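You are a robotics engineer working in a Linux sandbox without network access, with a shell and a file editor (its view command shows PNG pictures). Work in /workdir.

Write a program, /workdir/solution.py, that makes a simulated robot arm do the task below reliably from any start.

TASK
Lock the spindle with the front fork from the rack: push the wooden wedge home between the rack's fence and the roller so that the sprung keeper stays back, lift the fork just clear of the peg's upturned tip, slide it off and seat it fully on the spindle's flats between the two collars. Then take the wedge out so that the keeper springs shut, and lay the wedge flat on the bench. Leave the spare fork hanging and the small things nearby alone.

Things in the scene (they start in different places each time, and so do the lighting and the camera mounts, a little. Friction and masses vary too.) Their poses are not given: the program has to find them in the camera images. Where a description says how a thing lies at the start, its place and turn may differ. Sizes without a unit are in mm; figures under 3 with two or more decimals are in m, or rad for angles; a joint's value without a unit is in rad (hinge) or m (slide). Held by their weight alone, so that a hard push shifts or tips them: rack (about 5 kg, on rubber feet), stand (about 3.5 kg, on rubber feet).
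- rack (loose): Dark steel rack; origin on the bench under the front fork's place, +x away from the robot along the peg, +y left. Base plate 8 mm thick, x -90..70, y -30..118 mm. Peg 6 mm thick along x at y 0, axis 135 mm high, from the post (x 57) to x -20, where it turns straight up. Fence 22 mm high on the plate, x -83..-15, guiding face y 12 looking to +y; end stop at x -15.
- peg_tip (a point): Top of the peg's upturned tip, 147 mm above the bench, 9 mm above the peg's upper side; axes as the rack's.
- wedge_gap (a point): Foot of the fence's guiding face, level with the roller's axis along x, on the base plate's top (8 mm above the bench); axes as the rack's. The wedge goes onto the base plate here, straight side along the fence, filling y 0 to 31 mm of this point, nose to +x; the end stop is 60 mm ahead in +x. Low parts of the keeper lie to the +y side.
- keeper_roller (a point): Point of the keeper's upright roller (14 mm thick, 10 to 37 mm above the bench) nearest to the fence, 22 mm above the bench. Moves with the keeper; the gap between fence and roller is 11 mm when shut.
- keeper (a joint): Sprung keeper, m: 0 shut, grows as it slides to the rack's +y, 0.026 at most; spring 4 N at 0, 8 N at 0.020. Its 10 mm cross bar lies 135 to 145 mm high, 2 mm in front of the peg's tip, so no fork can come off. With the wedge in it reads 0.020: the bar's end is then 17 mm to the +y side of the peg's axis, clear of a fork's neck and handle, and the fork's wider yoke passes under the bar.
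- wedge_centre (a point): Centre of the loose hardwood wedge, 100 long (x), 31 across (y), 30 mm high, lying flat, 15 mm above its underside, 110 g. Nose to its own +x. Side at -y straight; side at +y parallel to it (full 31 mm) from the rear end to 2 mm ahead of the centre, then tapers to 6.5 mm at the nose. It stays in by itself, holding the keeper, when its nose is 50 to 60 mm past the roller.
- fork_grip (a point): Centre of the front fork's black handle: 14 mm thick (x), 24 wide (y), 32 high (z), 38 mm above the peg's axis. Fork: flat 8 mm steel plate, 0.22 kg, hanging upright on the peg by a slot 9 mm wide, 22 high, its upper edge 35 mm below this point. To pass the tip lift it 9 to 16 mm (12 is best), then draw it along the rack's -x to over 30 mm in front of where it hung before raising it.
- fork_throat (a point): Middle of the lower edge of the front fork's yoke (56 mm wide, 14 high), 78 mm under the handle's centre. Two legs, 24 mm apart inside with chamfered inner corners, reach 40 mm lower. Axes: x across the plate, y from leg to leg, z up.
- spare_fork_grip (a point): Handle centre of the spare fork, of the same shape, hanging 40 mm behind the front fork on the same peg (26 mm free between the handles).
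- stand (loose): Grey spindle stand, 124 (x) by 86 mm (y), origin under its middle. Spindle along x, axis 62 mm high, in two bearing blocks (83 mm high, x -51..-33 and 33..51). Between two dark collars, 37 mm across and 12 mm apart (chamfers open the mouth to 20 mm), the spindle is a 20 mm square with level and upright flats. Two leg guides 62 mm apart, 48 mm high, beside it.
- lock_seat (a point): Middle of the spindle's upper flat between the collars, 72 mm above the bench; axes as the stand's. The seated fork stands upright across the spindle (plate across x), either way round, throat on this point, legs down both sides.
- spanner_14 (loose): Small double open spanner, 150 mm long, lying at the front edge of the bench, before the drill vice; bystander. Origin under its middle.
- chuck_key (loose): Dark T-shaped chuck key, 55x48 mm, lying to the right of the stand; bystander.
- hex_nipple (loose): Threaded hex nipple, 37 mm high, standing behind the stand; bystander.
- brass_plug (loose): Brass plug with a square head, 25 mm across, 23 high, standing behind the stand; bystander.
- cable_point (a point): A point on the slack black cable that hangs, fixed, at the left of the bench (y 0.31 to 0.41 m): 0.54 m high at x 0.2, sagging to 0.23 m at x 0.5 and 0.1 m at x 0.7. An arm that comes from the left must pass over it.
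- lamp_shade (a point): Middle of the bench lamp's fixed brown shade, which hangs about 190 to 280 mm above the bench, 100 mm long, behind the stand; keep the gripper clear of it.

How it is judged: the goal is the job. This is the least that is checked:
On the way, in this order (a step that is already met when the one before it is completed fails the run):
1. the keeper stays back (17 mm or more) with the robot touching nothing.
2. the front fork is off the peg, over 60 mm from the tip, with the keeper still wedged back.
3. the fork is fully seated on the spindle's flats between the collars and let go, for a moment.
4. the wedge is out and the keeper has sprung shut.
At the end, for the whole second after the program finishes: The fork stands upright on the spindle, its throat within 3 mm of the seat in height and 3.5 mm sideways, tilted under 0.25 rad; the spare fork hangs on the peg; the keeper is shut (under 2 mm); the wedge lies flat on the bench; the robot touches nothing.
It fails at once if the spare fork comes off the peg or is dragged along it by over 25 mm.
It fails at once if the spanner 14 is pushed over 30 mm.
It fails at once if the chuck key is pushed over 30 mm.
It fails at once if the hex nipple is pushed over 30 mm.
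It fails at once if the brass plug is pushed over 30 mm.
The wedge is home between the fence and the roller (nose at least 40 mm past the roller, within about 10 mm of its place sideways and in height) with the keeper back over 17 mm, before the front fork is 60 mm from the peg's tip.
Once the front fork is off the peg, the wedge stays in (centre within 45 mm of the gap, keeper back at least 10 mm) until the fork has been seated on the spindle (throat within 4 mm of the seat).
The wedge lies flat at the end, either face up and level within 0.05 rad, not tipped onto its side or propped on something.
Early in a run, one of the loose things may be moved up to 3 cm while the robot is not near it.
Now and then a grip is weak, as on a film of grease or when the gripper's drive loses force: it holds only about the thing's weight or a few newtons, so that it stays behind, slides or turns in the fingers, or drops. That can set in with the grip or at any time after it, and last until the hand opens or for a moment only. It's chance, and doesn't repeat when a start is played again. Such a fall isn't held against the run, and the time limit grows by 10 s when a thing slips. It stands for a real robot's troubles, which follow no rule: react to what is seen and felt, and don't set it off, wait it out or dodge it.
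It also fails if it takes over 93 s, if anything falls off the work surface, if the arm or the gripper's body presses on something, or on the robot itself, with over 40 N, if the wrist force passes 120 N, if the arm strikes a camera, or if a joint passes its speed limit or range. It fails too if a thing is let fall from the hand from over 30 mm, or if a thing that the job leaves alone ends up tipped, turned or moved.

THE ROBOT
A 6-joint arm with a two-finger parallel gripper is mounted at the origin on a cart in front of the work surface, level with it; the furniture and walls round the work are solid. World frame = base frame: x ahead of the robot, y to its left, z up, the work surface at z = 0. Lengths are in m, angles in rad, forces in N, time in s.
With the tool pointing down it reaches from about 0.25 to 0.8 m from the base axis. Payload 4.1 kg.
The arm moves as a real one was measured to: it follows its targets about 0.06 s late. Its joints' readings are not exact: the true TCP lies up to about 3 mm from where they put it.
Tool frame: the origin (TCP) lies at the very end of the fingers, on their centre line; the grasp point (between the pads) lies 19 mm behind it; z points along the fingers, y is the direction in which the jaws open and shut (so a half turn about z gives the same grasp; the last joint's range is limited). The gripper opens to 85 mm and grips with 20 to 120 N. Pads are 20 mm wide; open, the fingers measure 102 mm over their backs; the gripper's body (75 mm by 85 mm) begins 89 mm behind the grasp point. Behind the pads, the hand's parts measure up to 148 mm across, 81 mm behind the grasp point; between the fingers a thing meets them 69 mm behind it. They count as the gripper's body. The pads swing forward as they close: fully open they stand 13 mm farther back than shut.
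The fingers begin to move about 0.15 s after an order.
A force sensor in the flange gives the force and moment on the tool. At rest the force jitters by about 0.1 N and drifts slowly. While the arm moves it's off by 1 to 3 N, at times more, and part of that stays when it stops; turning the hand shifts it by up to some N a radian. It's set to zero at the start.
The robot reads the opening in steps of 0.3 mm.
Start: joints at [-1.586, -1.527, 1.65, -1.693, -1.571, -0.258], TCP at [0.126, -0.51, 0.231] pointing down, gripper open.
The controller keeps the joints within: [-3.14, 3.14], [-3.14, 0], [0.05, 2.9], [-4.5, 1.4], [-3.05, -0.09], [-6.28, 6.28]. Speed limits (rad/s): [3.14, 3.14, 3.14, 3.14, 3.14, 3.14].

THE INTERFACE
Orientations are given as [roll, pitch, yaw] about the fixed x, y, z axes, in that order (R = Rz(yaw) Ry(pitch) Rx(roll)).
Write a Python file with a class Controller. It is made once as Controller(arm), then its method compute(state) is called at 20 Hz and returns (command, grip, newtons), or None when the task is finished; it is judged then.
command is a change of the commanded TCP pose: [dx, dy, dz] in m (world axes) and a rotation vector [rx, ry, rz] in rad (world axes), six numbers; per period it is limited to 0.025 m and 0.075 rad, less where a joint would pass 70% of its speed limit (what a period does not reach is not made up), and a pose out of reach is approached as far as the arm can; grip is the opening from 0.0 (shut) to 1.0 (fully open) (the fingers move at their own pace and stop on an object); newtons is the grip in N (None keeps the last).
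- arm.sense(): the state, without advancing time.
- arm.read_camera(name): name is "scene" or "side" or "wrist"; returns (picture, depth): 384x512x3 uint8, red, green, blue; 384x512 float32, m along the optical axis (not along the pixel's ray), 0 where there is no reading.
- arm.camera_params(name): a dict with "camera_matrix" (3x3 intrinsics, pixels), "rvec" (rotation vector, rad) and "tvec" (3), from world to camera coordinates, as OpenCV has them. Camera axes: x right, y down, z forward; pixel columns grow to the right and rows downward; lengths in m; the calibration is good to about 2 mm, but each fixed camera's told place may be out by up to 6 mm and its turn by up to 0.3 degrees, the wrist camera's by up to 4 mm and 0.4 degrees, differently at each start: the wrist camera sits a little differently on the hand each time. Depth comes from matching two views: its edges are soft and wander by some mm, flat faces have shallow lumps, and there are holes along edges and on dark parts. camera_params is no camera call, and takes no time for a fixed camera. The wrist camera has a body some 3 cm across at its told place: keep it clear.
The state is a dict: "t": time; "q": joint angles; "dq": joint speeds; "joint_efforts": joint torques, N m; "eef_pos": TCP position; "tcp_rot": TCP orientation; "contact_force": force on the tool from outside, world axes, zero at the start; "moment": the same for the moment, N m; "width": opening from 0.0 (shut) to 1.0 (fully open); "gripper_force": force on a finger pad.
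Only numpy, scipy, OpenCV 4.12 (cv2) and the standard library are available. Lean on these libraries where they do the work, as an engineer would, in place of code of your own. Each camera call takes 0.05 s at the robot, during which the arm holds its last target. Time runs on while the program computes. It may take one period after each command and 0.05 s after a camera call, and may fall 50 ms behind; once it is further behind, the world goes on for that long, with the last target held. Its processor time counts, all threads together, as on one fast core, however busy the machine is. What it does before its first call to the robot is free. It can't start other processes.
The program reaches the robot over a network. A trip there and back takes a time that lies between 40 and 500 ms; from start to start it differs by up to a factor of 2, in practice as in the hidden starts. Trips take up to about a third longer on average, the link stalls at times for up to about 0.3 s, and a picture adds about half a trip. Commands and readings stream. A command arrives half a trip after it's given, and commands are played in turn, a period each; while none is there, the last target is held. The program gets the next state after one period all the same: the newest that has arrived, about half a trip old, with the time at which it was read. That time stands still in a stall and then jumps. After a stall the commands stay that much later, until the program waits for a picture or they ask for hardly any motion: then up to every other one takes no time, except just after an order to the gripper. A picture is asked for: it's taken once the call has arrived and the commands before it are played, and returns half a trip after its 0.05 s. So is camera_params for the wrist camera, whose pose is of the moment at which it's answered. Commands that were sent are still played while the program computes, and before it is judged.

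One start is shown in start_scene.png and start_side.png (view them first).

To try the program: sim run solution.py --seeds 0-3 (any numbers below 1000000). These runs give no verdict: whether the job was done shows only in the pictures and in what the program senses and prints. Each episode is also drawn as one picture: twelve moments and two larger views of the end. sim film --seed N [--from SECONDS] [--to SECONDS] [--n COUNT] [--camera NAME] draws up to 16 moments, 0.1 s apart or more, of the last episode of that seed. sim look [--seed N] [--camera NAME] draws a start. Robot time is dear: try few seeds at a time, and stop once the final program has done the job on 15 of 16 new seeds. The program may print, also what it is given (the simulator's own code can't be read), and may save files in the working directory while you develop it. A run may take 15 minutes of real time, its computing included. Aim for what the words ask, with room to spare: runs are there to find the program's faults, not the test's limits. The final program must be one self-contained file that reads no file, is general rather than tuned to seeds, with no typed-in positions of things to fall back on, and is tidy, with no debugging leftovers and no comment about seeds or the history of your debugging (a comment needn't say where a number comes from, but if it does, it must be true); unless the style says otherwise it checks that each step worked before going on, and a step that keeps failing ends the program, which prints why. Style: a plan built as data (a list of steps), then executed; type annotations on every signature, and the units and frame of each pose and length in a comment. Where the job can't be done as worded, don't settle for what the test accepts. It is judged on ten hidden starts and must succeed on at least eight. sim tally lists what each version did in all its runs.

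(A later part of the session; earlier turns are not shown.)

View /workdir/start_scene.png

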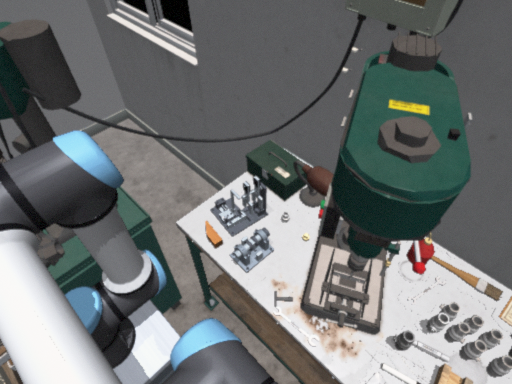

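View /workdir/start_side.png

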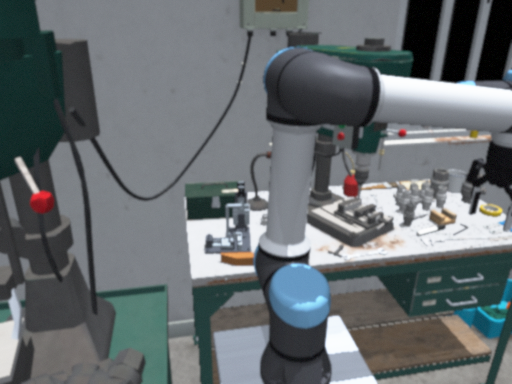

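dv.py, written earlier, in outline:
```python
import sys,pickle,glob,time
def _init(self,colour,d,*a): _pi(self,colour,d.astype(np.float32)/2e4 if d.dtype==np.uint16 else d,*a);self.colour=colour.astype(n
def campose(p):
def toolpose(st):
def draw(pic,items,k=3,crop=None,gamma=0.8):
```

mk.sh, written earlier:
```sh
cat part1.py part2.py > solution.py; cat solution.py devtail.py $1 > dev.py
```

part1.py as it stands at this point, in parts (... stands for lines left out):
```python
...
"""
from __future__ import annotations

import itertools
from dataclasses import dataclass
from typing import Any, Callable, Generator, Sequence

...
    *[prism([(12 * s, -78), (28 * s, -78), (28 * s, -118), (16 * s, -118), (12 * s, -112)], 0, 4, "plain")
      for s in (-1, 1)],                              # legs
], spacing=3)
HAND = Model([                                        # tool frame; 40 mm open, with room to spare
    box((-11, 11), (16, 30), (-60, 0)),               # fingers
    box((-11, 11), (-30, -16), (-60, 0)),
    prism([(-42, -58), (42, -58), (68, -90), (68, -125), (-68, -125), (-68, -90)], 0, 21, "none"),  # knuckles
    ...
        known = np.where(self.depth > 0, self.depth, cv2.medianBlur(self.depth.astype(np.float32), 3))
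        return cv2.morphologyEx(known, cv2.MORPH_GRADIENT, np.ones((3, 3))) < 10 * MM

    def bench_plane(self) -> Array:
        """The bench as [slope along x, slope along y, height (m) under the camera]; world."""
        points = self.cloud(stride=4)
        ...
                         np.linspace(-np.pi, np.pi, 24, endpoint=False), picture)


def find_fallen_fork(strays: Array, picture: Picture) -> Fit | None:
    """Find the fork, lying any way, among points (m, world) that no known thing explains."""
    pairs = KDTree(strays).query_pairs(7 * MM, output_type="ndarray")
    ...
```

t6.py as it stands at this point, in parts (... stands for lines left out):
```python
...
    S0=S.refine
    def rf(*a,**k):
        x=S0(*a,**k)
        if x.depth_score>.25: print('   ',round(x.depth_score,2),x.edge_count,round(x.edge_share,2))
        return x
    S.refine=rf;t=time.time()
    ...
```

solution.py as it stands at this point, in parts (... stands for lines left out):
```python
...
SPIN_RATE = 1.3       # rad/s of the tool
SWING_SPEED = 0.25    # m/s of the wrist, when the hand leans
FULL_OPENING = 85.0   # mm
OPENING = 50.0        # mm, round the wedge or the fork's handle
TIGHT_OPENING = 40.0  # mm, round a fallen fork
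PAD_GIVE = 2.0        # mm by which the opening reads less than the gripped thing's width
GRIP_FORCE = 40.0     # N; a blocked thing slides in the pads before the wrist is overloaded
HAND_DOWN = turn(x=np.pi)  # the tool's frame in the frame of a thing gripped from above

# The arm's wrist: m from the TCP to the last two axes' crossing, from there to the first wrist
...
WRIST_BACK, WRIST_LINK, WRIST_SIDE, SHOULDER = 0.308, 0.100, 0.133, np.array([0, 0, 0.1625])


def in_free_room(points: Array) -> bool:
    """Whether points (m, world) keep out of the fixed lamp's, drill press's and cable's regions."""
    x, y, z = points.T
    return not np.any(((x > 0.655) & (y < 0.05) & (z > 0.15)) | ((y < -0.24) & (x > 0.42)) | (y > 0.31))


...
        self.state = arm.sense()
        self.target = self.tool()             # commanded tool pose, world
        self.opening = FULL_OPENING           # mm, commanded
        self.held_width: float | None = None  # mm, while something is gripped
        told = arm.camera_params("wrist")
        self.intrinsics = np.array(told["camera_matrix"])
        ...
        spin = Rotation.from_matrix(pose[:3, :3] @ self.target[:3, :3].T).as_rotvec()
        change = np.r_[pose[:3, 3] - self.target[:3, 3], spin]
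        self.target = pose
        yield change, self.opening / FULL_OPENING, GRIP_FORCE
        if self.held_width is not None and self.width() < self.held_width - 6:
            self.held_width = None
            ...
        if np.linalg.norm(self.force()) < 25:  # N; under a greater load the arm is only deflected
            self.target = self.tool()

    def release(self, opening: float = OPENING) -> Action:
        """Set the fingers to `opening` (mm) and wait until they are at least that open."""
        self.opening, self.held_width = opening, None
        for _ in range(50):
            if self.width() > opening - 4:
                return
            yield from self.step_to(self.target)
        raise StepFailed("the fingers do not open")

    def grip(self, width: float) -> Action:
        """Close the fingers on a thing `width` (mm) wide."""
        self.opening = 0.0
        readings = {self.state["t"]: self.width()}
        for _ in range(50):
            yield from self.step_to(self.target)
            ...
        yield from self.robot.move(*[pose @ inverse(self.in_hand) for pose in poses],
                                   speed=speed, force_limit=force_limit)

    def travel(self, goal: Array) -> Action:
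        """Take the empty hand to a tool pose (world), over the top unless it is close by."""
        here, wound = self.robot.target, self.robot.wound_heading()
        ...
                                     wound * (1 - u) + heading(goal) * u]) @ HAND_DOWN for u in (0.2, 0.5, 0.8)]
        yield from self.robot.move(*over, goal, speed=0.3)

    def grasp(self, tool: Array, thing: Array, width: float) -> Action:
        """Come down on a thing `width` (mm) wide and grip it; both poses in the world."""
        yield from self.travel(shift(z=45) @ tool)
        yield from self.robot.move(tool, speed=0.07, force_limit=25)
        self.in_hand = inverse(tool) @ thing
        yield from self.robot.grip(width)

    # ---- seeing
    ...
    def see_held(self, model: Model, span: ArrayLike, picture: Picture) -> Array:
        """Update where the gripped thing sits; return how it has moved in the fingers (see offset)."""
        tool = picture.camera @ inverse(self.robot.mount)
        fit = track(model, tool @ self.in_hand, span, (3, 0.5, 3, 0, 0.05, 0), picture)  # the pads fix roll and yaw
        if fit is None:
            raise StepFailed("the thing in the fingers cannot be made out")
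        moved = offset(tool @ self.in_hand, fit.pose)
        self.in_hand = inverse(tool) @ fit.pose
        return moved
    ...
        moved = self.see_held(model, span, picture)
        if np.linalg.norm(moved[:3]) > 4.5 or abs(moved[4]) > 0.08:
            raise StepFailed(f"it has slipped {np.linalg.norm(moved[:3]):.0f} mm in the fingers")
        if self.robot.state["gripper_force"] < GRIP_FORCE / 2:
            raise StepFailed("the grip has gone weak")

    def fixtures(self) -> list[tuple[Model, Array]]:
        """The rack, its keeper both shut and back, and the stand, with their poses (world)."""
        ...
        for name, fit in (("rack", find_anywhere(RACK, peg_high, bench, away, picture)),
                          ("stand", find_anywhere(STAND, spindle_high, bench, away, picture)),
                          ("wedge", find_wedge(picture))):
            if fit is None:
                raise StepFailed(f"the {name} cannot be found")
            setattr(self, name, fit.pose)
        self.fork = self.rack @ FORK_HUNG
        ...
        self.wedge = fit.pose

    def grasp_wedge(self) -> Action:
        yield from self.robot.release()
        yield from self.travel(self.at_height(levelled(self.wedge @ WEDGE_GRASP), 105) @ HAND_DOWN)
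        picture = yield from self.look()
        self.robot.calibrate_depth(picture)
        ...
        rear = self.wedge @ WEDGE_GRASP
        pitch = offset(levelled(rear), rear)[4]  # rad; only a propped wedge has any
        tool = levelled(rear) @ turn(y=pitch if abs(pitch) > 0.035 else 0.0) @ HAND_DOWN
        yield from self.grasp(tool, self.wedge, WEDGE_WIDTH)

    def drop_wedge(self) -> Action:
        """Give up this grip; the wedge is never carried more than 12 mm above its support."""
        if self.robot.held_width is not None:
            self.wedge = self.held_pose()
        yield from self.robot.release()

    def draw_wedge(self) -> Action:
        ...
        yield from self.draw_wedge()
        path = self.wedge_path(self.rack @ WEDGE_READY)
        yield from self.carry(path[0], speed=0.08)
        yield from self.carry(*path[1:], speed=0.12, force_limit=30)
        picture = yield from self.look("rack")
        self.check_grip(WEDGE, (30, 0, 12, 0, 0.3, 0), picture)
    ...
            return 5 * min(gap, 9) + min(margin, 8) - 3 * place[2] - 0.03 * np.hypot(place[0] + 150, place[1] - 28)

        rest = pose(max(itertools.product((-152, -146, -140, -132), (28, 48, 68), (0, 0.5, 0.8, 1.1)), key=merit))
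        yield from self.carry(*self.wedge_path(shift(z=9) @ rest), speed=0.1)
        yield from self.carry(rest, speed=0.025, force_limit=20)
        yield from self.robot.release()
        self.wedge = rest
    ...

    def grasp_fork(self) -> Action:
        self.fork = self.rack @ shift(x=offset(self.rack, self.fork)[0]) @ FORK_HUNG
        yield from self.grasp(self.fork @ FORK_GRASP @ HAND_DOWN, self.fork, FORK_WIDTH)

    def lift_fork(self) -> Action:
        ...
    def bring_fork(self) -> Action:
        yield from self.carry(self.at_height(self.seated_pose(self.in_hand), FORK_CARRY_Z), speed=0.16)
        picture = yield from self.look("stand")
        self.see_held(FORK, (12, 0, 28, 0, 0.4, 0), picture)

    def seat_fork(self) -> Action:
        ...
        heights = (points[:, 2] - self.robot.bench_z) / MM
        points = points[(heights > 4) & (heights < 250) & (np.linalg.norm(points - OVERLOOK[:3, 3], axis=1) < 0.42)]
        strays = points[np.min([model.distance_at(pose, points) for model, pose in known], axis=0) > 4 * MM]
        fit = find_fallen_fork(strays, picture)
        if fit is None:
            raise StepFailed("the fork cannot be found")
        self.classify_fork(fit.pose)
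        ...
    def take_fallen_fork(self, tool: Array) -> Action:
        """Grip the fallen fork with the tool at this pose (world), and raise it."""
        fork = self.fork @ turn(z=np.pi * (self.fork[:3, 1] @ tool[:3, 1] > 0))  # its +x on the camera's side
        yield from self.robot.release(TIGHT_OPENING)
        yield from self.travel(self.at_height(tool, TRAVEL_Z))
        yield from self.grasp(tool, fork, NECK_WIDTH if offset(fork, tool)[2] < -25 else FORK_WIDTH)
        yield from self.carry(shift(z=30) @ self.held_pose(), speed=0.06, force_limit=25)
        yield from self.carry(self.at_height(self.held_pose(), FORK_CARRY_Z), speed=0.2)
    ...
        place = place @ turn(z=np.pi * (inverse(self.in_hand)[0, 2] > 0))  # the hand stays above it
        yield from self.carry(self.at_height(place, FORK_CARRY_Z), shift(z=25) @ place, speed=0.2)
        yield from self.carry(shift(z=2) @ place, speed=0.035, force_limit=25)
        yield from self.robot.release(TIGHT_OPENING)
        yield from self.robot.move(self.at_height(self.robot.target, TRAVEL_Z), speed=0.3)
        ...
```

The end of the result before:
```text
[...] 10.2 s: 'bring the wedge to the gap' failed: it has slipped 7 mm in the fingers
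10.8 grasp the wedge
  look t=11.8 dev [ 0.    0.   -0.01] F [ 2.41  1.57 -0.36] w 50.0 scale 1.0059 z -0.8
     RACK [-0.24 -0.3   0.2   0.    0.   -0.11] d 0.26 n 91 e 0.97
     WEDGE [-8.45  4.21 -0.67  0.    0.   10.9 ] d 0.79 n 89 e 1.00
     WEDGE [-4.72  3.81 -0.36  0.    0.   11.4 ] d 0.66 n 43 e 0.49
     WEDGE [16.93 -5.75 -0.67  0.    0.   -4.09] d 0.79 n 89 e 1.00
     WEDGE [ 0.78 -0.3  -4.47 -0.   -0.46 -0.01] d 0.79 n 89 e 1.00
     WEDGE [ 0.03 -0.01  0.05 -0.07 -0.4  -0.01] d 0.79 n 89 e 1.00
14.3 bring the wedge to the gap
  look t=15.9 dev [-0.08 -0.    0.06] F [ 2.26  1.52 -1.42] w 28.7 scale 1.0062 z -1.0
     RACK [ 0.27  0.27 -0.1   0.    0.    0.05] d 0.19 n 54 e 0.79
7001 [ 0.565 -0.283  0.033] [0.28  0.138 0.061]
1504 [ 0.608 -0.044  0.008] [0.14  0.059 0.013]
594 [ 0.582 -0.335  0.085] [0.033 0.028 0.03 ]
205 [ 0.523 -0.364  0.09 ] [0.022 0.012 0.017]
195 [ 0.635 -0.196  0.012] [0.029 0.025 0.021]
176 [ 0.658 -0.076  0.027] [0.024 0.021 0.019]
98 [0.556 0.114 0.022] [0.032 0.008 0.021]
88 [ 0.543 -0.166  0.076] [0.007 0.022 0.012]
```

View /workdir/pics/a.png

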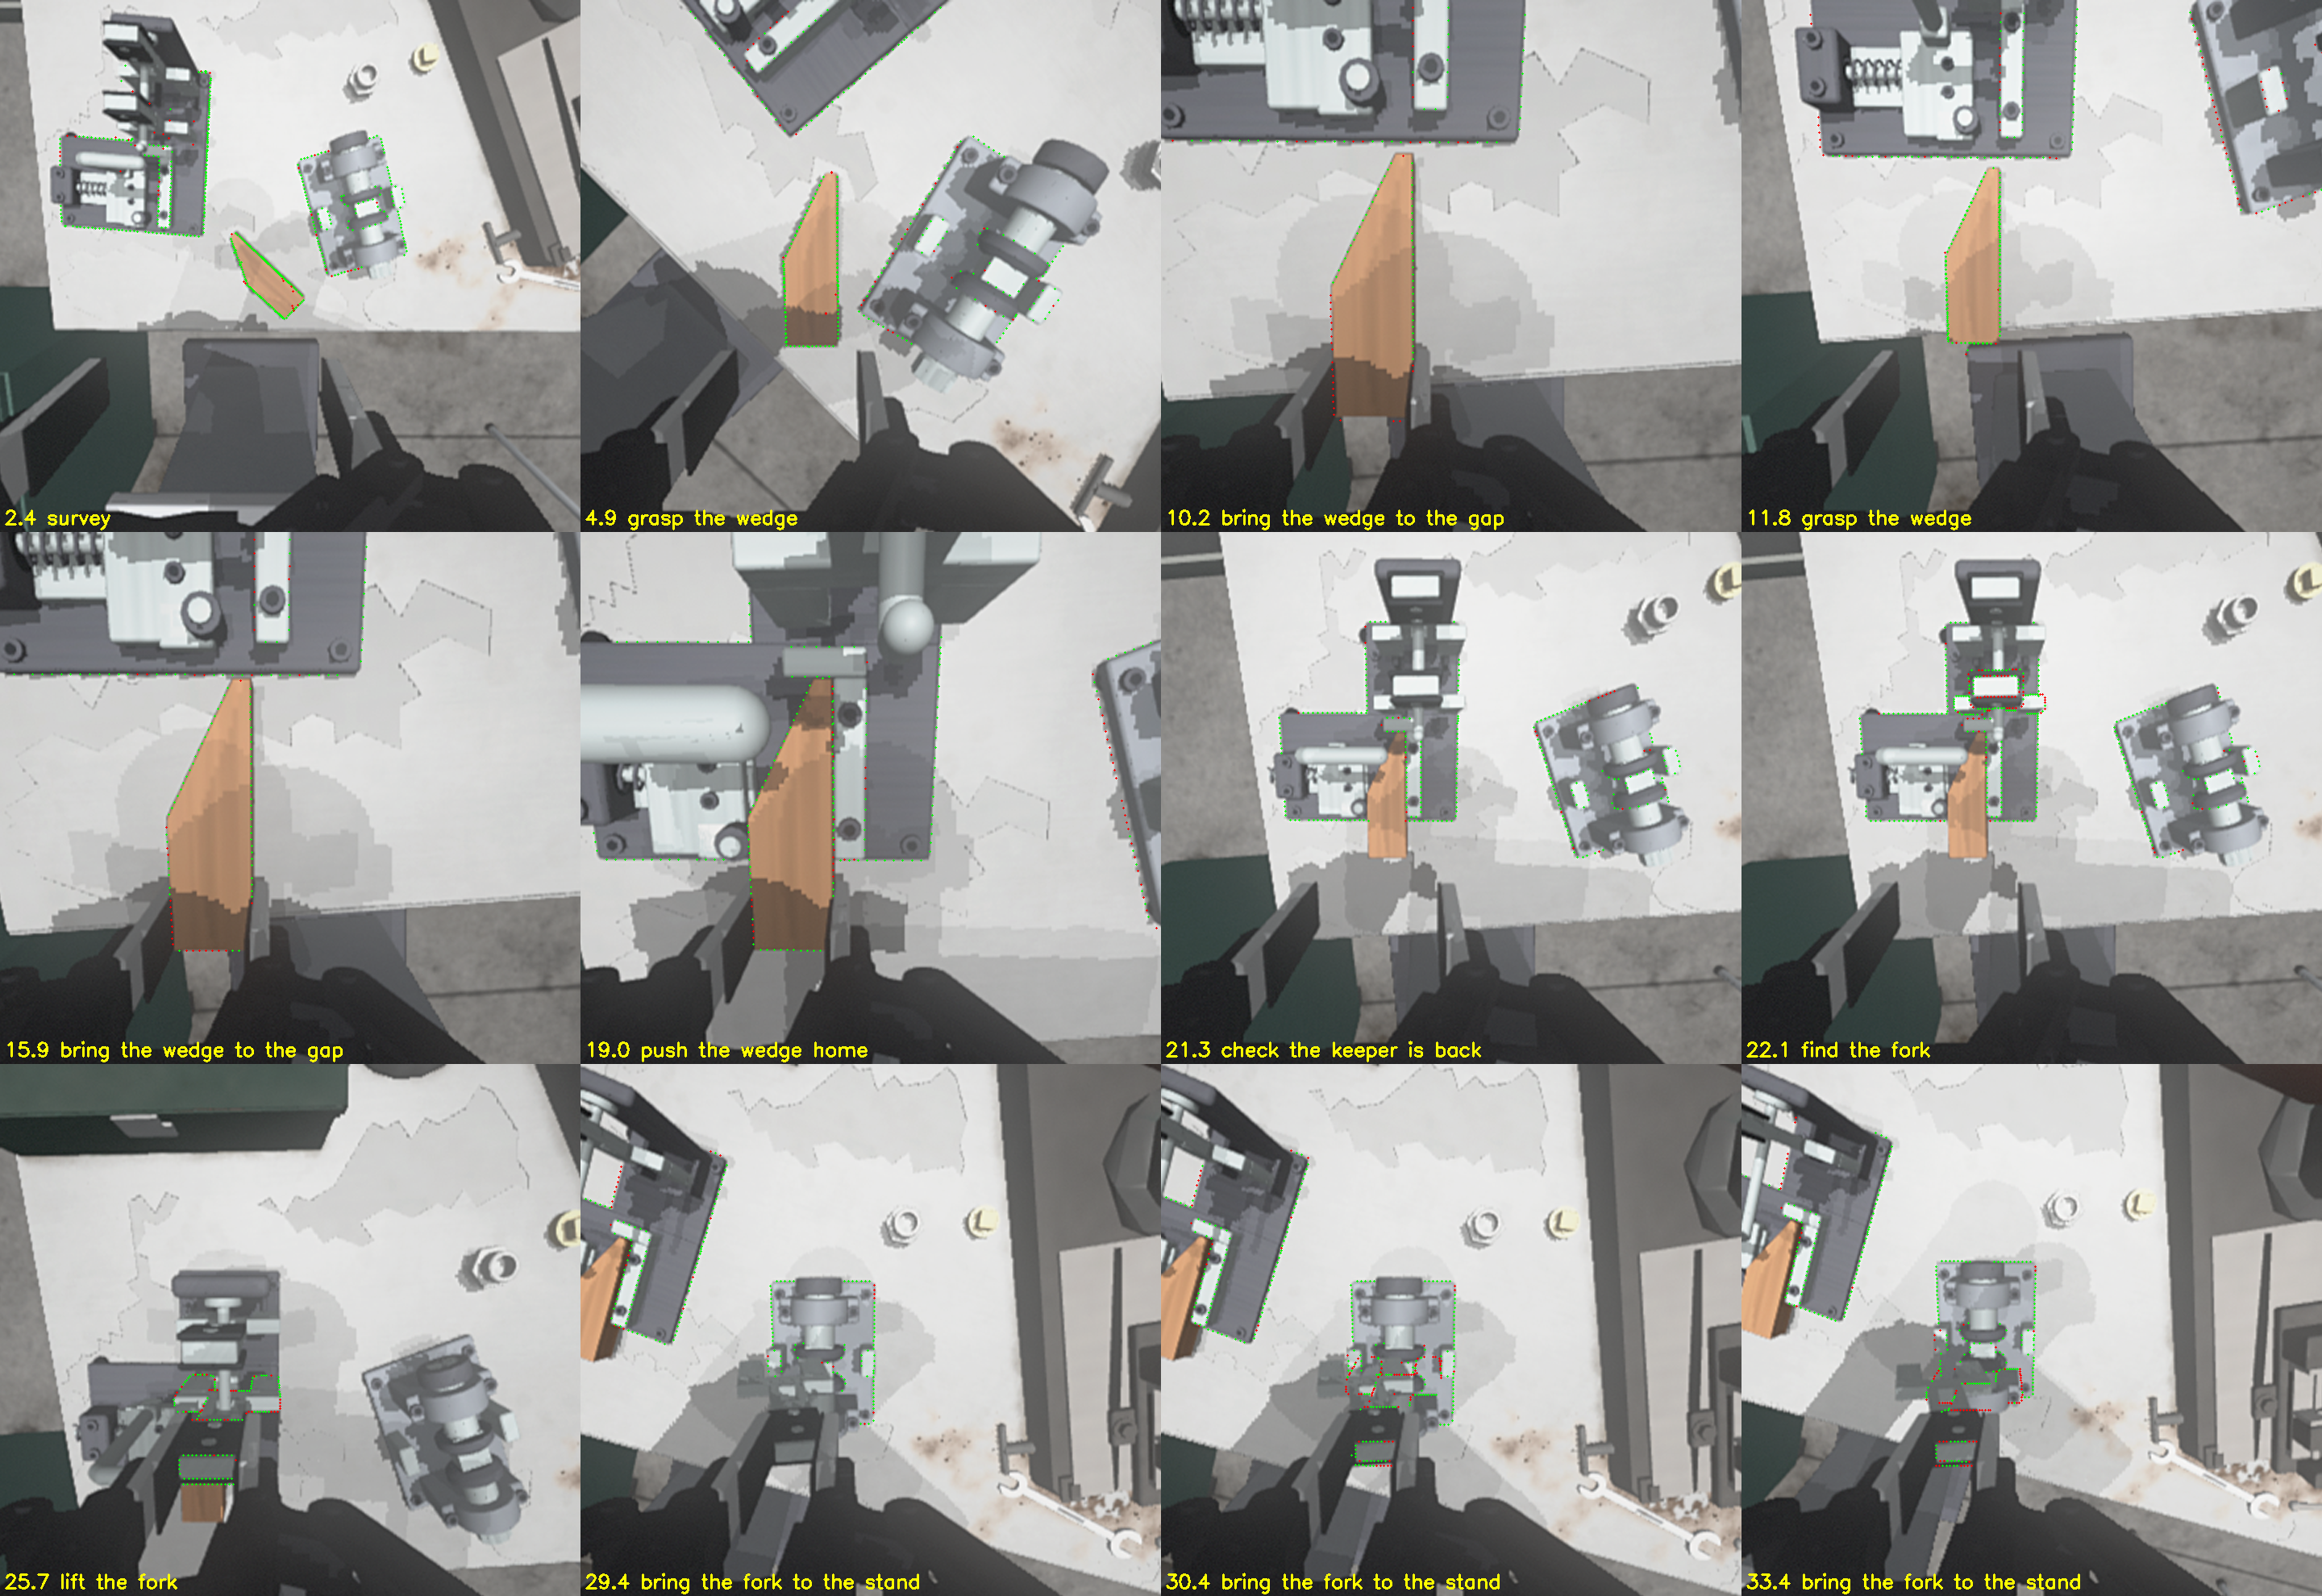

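```bash
cd /workdir; python3 - <<'E'
s=open('part1.py').read()
def rep(a,b):
    global s
    assert a in s,a
    s=s.replace(a,b)
rep("import itertools\n","import copy\nimport itertools\n")
rep('''    def bench_plane(''','''    def showing_only(self, points: Array) -> Picture:
        """A copy in which all but these points (m, world) seems to lie 30 mm further off."""
        u, v = np.rint(self.pixels(apply(inverse(self.camera), points))).astype(int).T
        kept = np.zeros(self.depth.shape, np.uint8)
        kept[v, u] = 1
        only = copy.copy(self)
        only.depth = self.depth + 30 * MM * (self.depth > 0) * (1 - cv2.dilate(kept, np.ones((3, 3))))
        return only

    def bench_plane(''')
a=s.index("def find_fallen_fork(")
s=s[:a]+'''def fit_stray_fork(guesses: Array, span: ArrayLike, points: Array, picture: Picture) -> Fit | None:
    """Fit the fork, from guessed poses (world), to a group of points (m, world) that it must explain."""
    only = picture.showing_only(points)
    guesses = guesses[np.argsort(-depth_scores(FORK, guesses, only, 8 * MM))[:8]]
    rough = search(FORK, search(FORK, guesses, span, only), np.asarray(span) / 2, only)
    fit = refine(FORK, rough, (2, 3, 3, 0.05, 0.05, 0.08), picture)
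    explained = np.mean(FORK.distance_at(fit.pose, points) < 3.5 * MM)
    return fit if explained > 0.65 and fit.depth_score + fit.edge_share > 0.9 else None


def find_lying_fork(strays: Array, picture: Picture) -> Fit | None:
    """Find the fork, lying or leaning, among points (m, world) that no known thing explains."""
    pairs = KDTree(strays).query_pairs(7 * MM, output_type="ndarray")
    links = coo_matrix((np.ones(len(pairs)), pairs.T), shape=(len(strays), len(strays)))
    labels = connected_components(links, directed=False)[1]
    fits = []
    for label in np.flatnonzero(np.bincount(labels) >= 200):
        points = strays[labels == label]
        length, _, normal = np.linalg.svd(points - points.mean(axis=0), full_matrices=False)[2]
        if not 60 * MM < np.ptp(points @ length) < 180 * MM:
            continue
        plane = np.eye(4)
        plane[:3] = np.c_[normal, np.cross(length, normal), length, points.mean(axis=0)]
        guesses = np.array([plane @ turn(x=angle) @ shift(z=z) for z in (15, 35, 55, 75, 95)
                            for angle in np.linspace(0, 2 * np.pi, 24, endpoint=False)])
        fits.append(fit_stray_fork(guesses, (6, 12, 14, 0.15, 0.1, 0.2), points, picture))
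    return max(filter(None, fits), key=lambda fit: fit.depth_score + fit.edge_share, default=None)


def find_perched_fork(strays: Array, stand: Array, picture: Picture) -> Fit | None:
    """Find the fork, standing askew on the stand (pose, world), among the same stray points."""
    local = apply(inverse(stand), strays)
    points = strays[(np.hypot(local[:, 0], local[:, 1]) < 70 * MM) & (local[:, 2] > 90 * MM)]
    if len(points) < 60:
        return None
    top = np.eye(4)
    top[:3] = np.c_[stand[:3, :3], points[points[:, 2] > points[:, 2].max() - 8 * MM].mean(axis=0)]
    leans = np.linspace(-0.5, 0.5, 9)
    guesses = np.array([top @ turn(roll, pitch, yaw) @ shift(z=-15)
                        for roll, pitch, yaw in itertools.product(leans, leans, leans[::2])])
    return fit_stray_fork(guesses, (4, 4, 3, 0.08, 0.08, 0.2), points, picture)
'''
open('part1.py','w').write(s)

s=open('part2.py').read()
rep('''        fit = find_fallen_fork(strays, picture)
''','''        near = strays[strays[:, 1] > DRILL_Y]
        fit = find_perched_fork(near, self.stand, picture) or find_lying_fork(near, picture)
''')
rep("((y < -0.24) & (x > 0.42))","((y < DRILL_Y) & (x > 0.42))")
rep('''

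def in_free_room''','''DRILL_Y = -0.25  # m, world: the fixed drill press takes up the bench to the right of this


def in_free_room''')
# grip force, wary carrying
rep('''GRIP_FORCE = 40.0     # N; a blocked thing slides in the pads before the wrist is overloaded
''','''FIRM, LIGHT = 40.0, 30.0  # N of grip; a blocked thing slides before the wrist is overloaded
''')
rep('''        self.held_width: float''','''        self.grip_force = FIRM                # N, commanded
        self.held_width: float''')
rep("self.opening / FULL_OPENING, GRIP_FORCE","self.opening / FULL_OPENING, self.grip_force")
rep('''    def grip(self, width: float) -> Action:
        """Close the fingers on a thing `width` (mm) wide."""
        self.opening = 0.0
''','''    def feel_grip(self) -> None:
        """Fail if the pads have lost their force."""
        if self.state["gripper_force"] < self.grip_force / 2:
            raise StepFailed("the grip has gone weak")

    def grip(self, width: float, force: float) -> Action:
        """Close the fingers with `force` (N) on a thing `width` (mm) wide."""
        self.opening, self.grip_force = 0.0, force
''')
rep('''        if self.robot.state["gripper_force"] < GRIP_FORCE / 2:
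            raise StepFailed("the grip has gone weak")
''','''        self.robot.feel_grip()
''')
rep('''    def travel(self''','''    def while_gripping(self, action: Action) -> Action:
        """Run an action, but break it off as soon as the grip goes weak."""
        for command in action:
            yield command
            self.robot.feel_grip()

    def travel(self''')
rep('''width: float) -> Action:
        """Come down on a thing `width` (mm) wide and grip it; both poses in the world."""''','''width: float, force: float) -> Action:
        """Come down on a thing `width` (mm) wide and grip it with `force` (N); poses in the world."""''')
rep("yield from self.robot.grip(width)","yield from self.robot.grip(width, force)")
rep("self.grasp(tool, self.wedge, WEDGE_WIDTH)","self.grasp(tool, self.wedge, WEDGE_WIDTH, FIRM)")
rep("self.fork, FORK_WIDTH)","self.fork, FORK_WIDTH, LIGHT)")
rep("< -25 else FORK_WIDTH)","< -25 else FORK_WIDTH, FIRM)")
rep('''        yield from self.carry(*path[1:], speed=0.12, force_limit=30)''','''        yield from self.while_gripping(self.carry(*path[1:], speed=0.12, force_limit=30))''')
rep('''        yield from self.carry(*self.wedge_path(shift(z=9) @ rest), speed=0.1)
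        yield from self.carry(rest, speed=0.025, force_limit=20)''','''        yield from self.while_gripping(self.carry(*self.wedge_path(shift(z=9) @ rest), speed=0.1))
        yield from self.while_gripping(self.carry(rest, speed=0.025, force_limit=20))''')
# one opening
rep('''OPENING = 50.0        # mm, round the wedge or the fork's handle
TIGHT_OPENING = 40.0  # mm, round a fallen fork
''','''OPENING = 41.0        # mm, round the wedge or the fork's handle
''')
s=s.replace("release(TIGHT_OPENING)","release()")
rep('''    def release(self, opening: float = OPENING) -> Action:
        """Set the fingers to `opening` (mm) and wait until they are at least that open."""
        self.opening, self.held_width = opening, None
        for _ in range(50):
            if self.width() > opening - 4:''','''    def release(self) -> Action:
        """Set the fingers to the working opening and wait until they are that open."""
        self.opening, self.held_width = OPENING, None
        for _ in range(50):
            if self.width() > OPENING - 3:''')
rep('''        yield from self.robot.release()
        yield from self.travel(self.at_height(tool, TRAVEL_Z))''','''        yield from self.travel(self.at_height(tool, TRAVEL_Z))''')
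rep('''        yield from self.grasp(tool, self.wedge,''','''        around = np.vstack([apply(pose, np.vstack([model.points, model.corners])) for model, pose in self.fixtures()])
        tool = max((shift(z=rise) @ tool for rise in (0, 5, 10)),  # mm: higher, if a finger needs the room
                   key=lambda raised: min(HAND.distance_at(raised, around).min(), 1.5 * MM))
        yield from self.grasp(tool, self.wedge,''')
rep('''        if fit is None:
            raise StepFailed("the thing in the fingers cannot be made out")
''','''        if fit is None or fit.depth_score < 0.4:  # unless it hangs by its very end
            rough = search(model, tool @ self.in_hand, np.add(span, (0, 4, 0, 0.3, 0, 0.1)), picture)
            fit = track(model, rough, (4, 4, 6, 0.1, 0.1, 0.1), (3, 2, 3, 0.05, 0.05, 0.05), picture)
        if fit is None or fit.depth_score < 0.3:
            raise StepFailed("the thing in the fingers cannot be made out")
''')
rep('''        fit = track(model, tool @ self.in_hand, span, (3, 0.5, 3, 0, 0.05, 0), picture)  # the pads fix roll and yaw
''','''        # The pads fix the thing's roll and yaw ...
        fit = track(model, tool @ self.in_hand, span, (3, 0.5, 3, 0, 0.05, 0), picture)
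''')
rep("# unless it hangs by its very end","# ... unless it hangs by its very end")
rep("(12, 0, 28, 0, 0.4, 0)","(12, 0, 32, 0, 0.4, 0)")
open('part2.py','w').write(s)
E
sed -i 's/40 mm open, with room/41 mm open, with room/; s/box((-11, 11), (16, 30), (-60, 0)),  /box((-11, 11), (16, 30), (-60, 0)),  /' part1.py
sh mk.sh inj.py; sed -i 's/        if x.depth_score>.25: print/        if 1: print/' t6.py; OMP_NUM_THREADS=1 python3 t6.py 2168 2169 2297 2298 2347; python3 - <<'E'
from dv import *
o=pickle.load(open(glob.glob('data/r_*2346*')[0],'rb'))
class R: pass
ims=[]
for p in o['pics'][-4:]:
    pic=Picture(p['colour'],p['depth'],p['K'],p['camera']);r=R();r.mount=p['mount'];j=Job(r);j.in_hand=inverse(FORK_GRASP@HAND_DOWN)
    try:
        print(j.see_held(FORK,(12,0,32,0,.4,0),pic),depth_scores(FORK,(p['tool']@j.in_hand)[None],pic,.004));ims.append(draw(pic,[(FORK,p['tool']@j.in_hand)],4,120))
    except StepFailed as e: print(e)
if ims: sheet(ims,4)
E
```

View /workdir/pics/a.png

```text
    0.33 27 0.17
    0.78 232 0.81
26.6583 [660.98  -45.562   5.871   2.159  -0.069   2.228] 0.16985249519348145
  seat None 0.0
  move None 0.05
  place [-165.    20.     7.5] 0.012084007263183594
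    0.5 8 0.06
    0.77 231 0.8
28.0667 [660.948 -45.519   6.197   2.15   -0.058   2.228] 0.15987539291381836
  seat None 0.0
  move None 0.05
  place [-165.    20.     7.5] 0.01227569580078125
    0.53 13 0.09
    0.77 233 0.81
29.6417 [660.953 -45.5     5.987   2.156  -0.062   2.226] 0.15899419784545898
  seat None 0.0
  move None 0.05
  place [-180.    20.     7.5] 0.0165252685546875
    0.43 4 0.03
    0.75 233 0.81
30.95 [660.949 -45.519   6.147   2.152  -0.059   2.227] 0.15987443923950195
  seat None 0.0
  move None 0.05
  place [-165.    20.     7.5] 0.012171268463134766
    0.45 5 0.04
    0.76 231 0.81
32.35 [660.931 -45.5     6.2     2.154  -0.061   2.227] 0.15828609466552734
  seat None 0.0
  move None 0.05
  place [-165.    20.     7.5] 0.012413501739501953
    0.56 11 0.08
    0.69 207 0.88
32.2 [501.698 165.276  11.612  -1.47   -1.573  -0.844] 0.15160655975341797
  seat None 0.0
  move (array([ 1.726,  0.   , -1.01 ]), 0.08, -1.47) 0.04
  place [-165.   -20.     7.5] 0.013188600540161133
    0.41 3 0.02
    0.73 283 0.92
57.6 [432.258  54.256   5.768   1.113  -1.223   1.151] 0.15073633193969727
  seat (array([1.435, 0.   , 1.393]), 0.73, 1.47) 0.01
  move (array([-3.99 ,  0.   , -0.283]), 0.03, 1.47) 0.03
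  place [-165.   -20.     7.5] 0.012849569320678711
    0.18 77 0.66
    0.52 14 0.09
    -0.17 52 0.4
30.3333 the fork cannot be found
    0.16 89 0.78
34.325 [545.713 -62.967  77.435   0.519  -0.027   0.048] 0.09593915939331055
  seat None 0.04
  move None 0.06
  place [-165.    -0.     7.5] 0.012213468551635742
    0.16 58 0.58
    0.24 73 0.53
    0.06 65 0.62
36.7417 the fork cannot be found
    0.36 36 0.24
    0.7 243 0.85
31.2 [468.998 -98.318   5.952   1.149  -1.297   1.11 ] 0.16174983978271484
  seat None 0.0
  move (array([-3.987,  0.   ,  0.316]), 0.04, 1.45) 0.03
  place [-165.    20.     7.5] 0.011800527572631836
    0.35 150 0.89
26.8 [ 475.347 -125.203  153.241    0.18    -0.128   -0.311] 0.10016369819641113
  seat (array([ -1.897,  -0.   , -18.905]), 0.2, -0.3) 0.02
  move (array([ -2.839,   0.   , -18.787]), 0.2, -0.29) 0.03
  place [-165.    40.     7.5] 0.05190420150756836
    0.3 141 0.87
29.7667 [ 475.368 -124.991  153.567    0.179   -0.127   -0.311] 0.09884238243103027
  seat (array([ -1.897,  -0.   , -18.905]), 0.2, -0.3) 0.02
  move (array([ -2.839,  -0.   , -18.787]), 0.2, -0.29) 0.03
  place [-165.    40.     7.5] 0.052118539810180664
    0.31 150 0.88
32.6917 [ 475.335 -125.21   152.991    0.18    -0.127   -0.311] 0.09650468826293945
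  seat (array([ -1.897,  -0.   , -18.905]), 0.2, -0.3) 0.02
  move (array([ -2.839,  -0.   , -18.787]), 0.2, -0.29) 0.03
  place [-165.    60.     7.5] 0.08733439445495605
[ -4.194   2.567 -29.704   0.196  -0.082   0.006] [0.552]
[ -4.249   2.668 -29.724   0.199  -0.081  -0.002] [0.558]
[ -4.452   2.821 -28.952   0.215  -0.064   0.001] [0.544]
[ -4.824   3.183 -28.488   0.234  -0.037   0.   ] [0.557]
```

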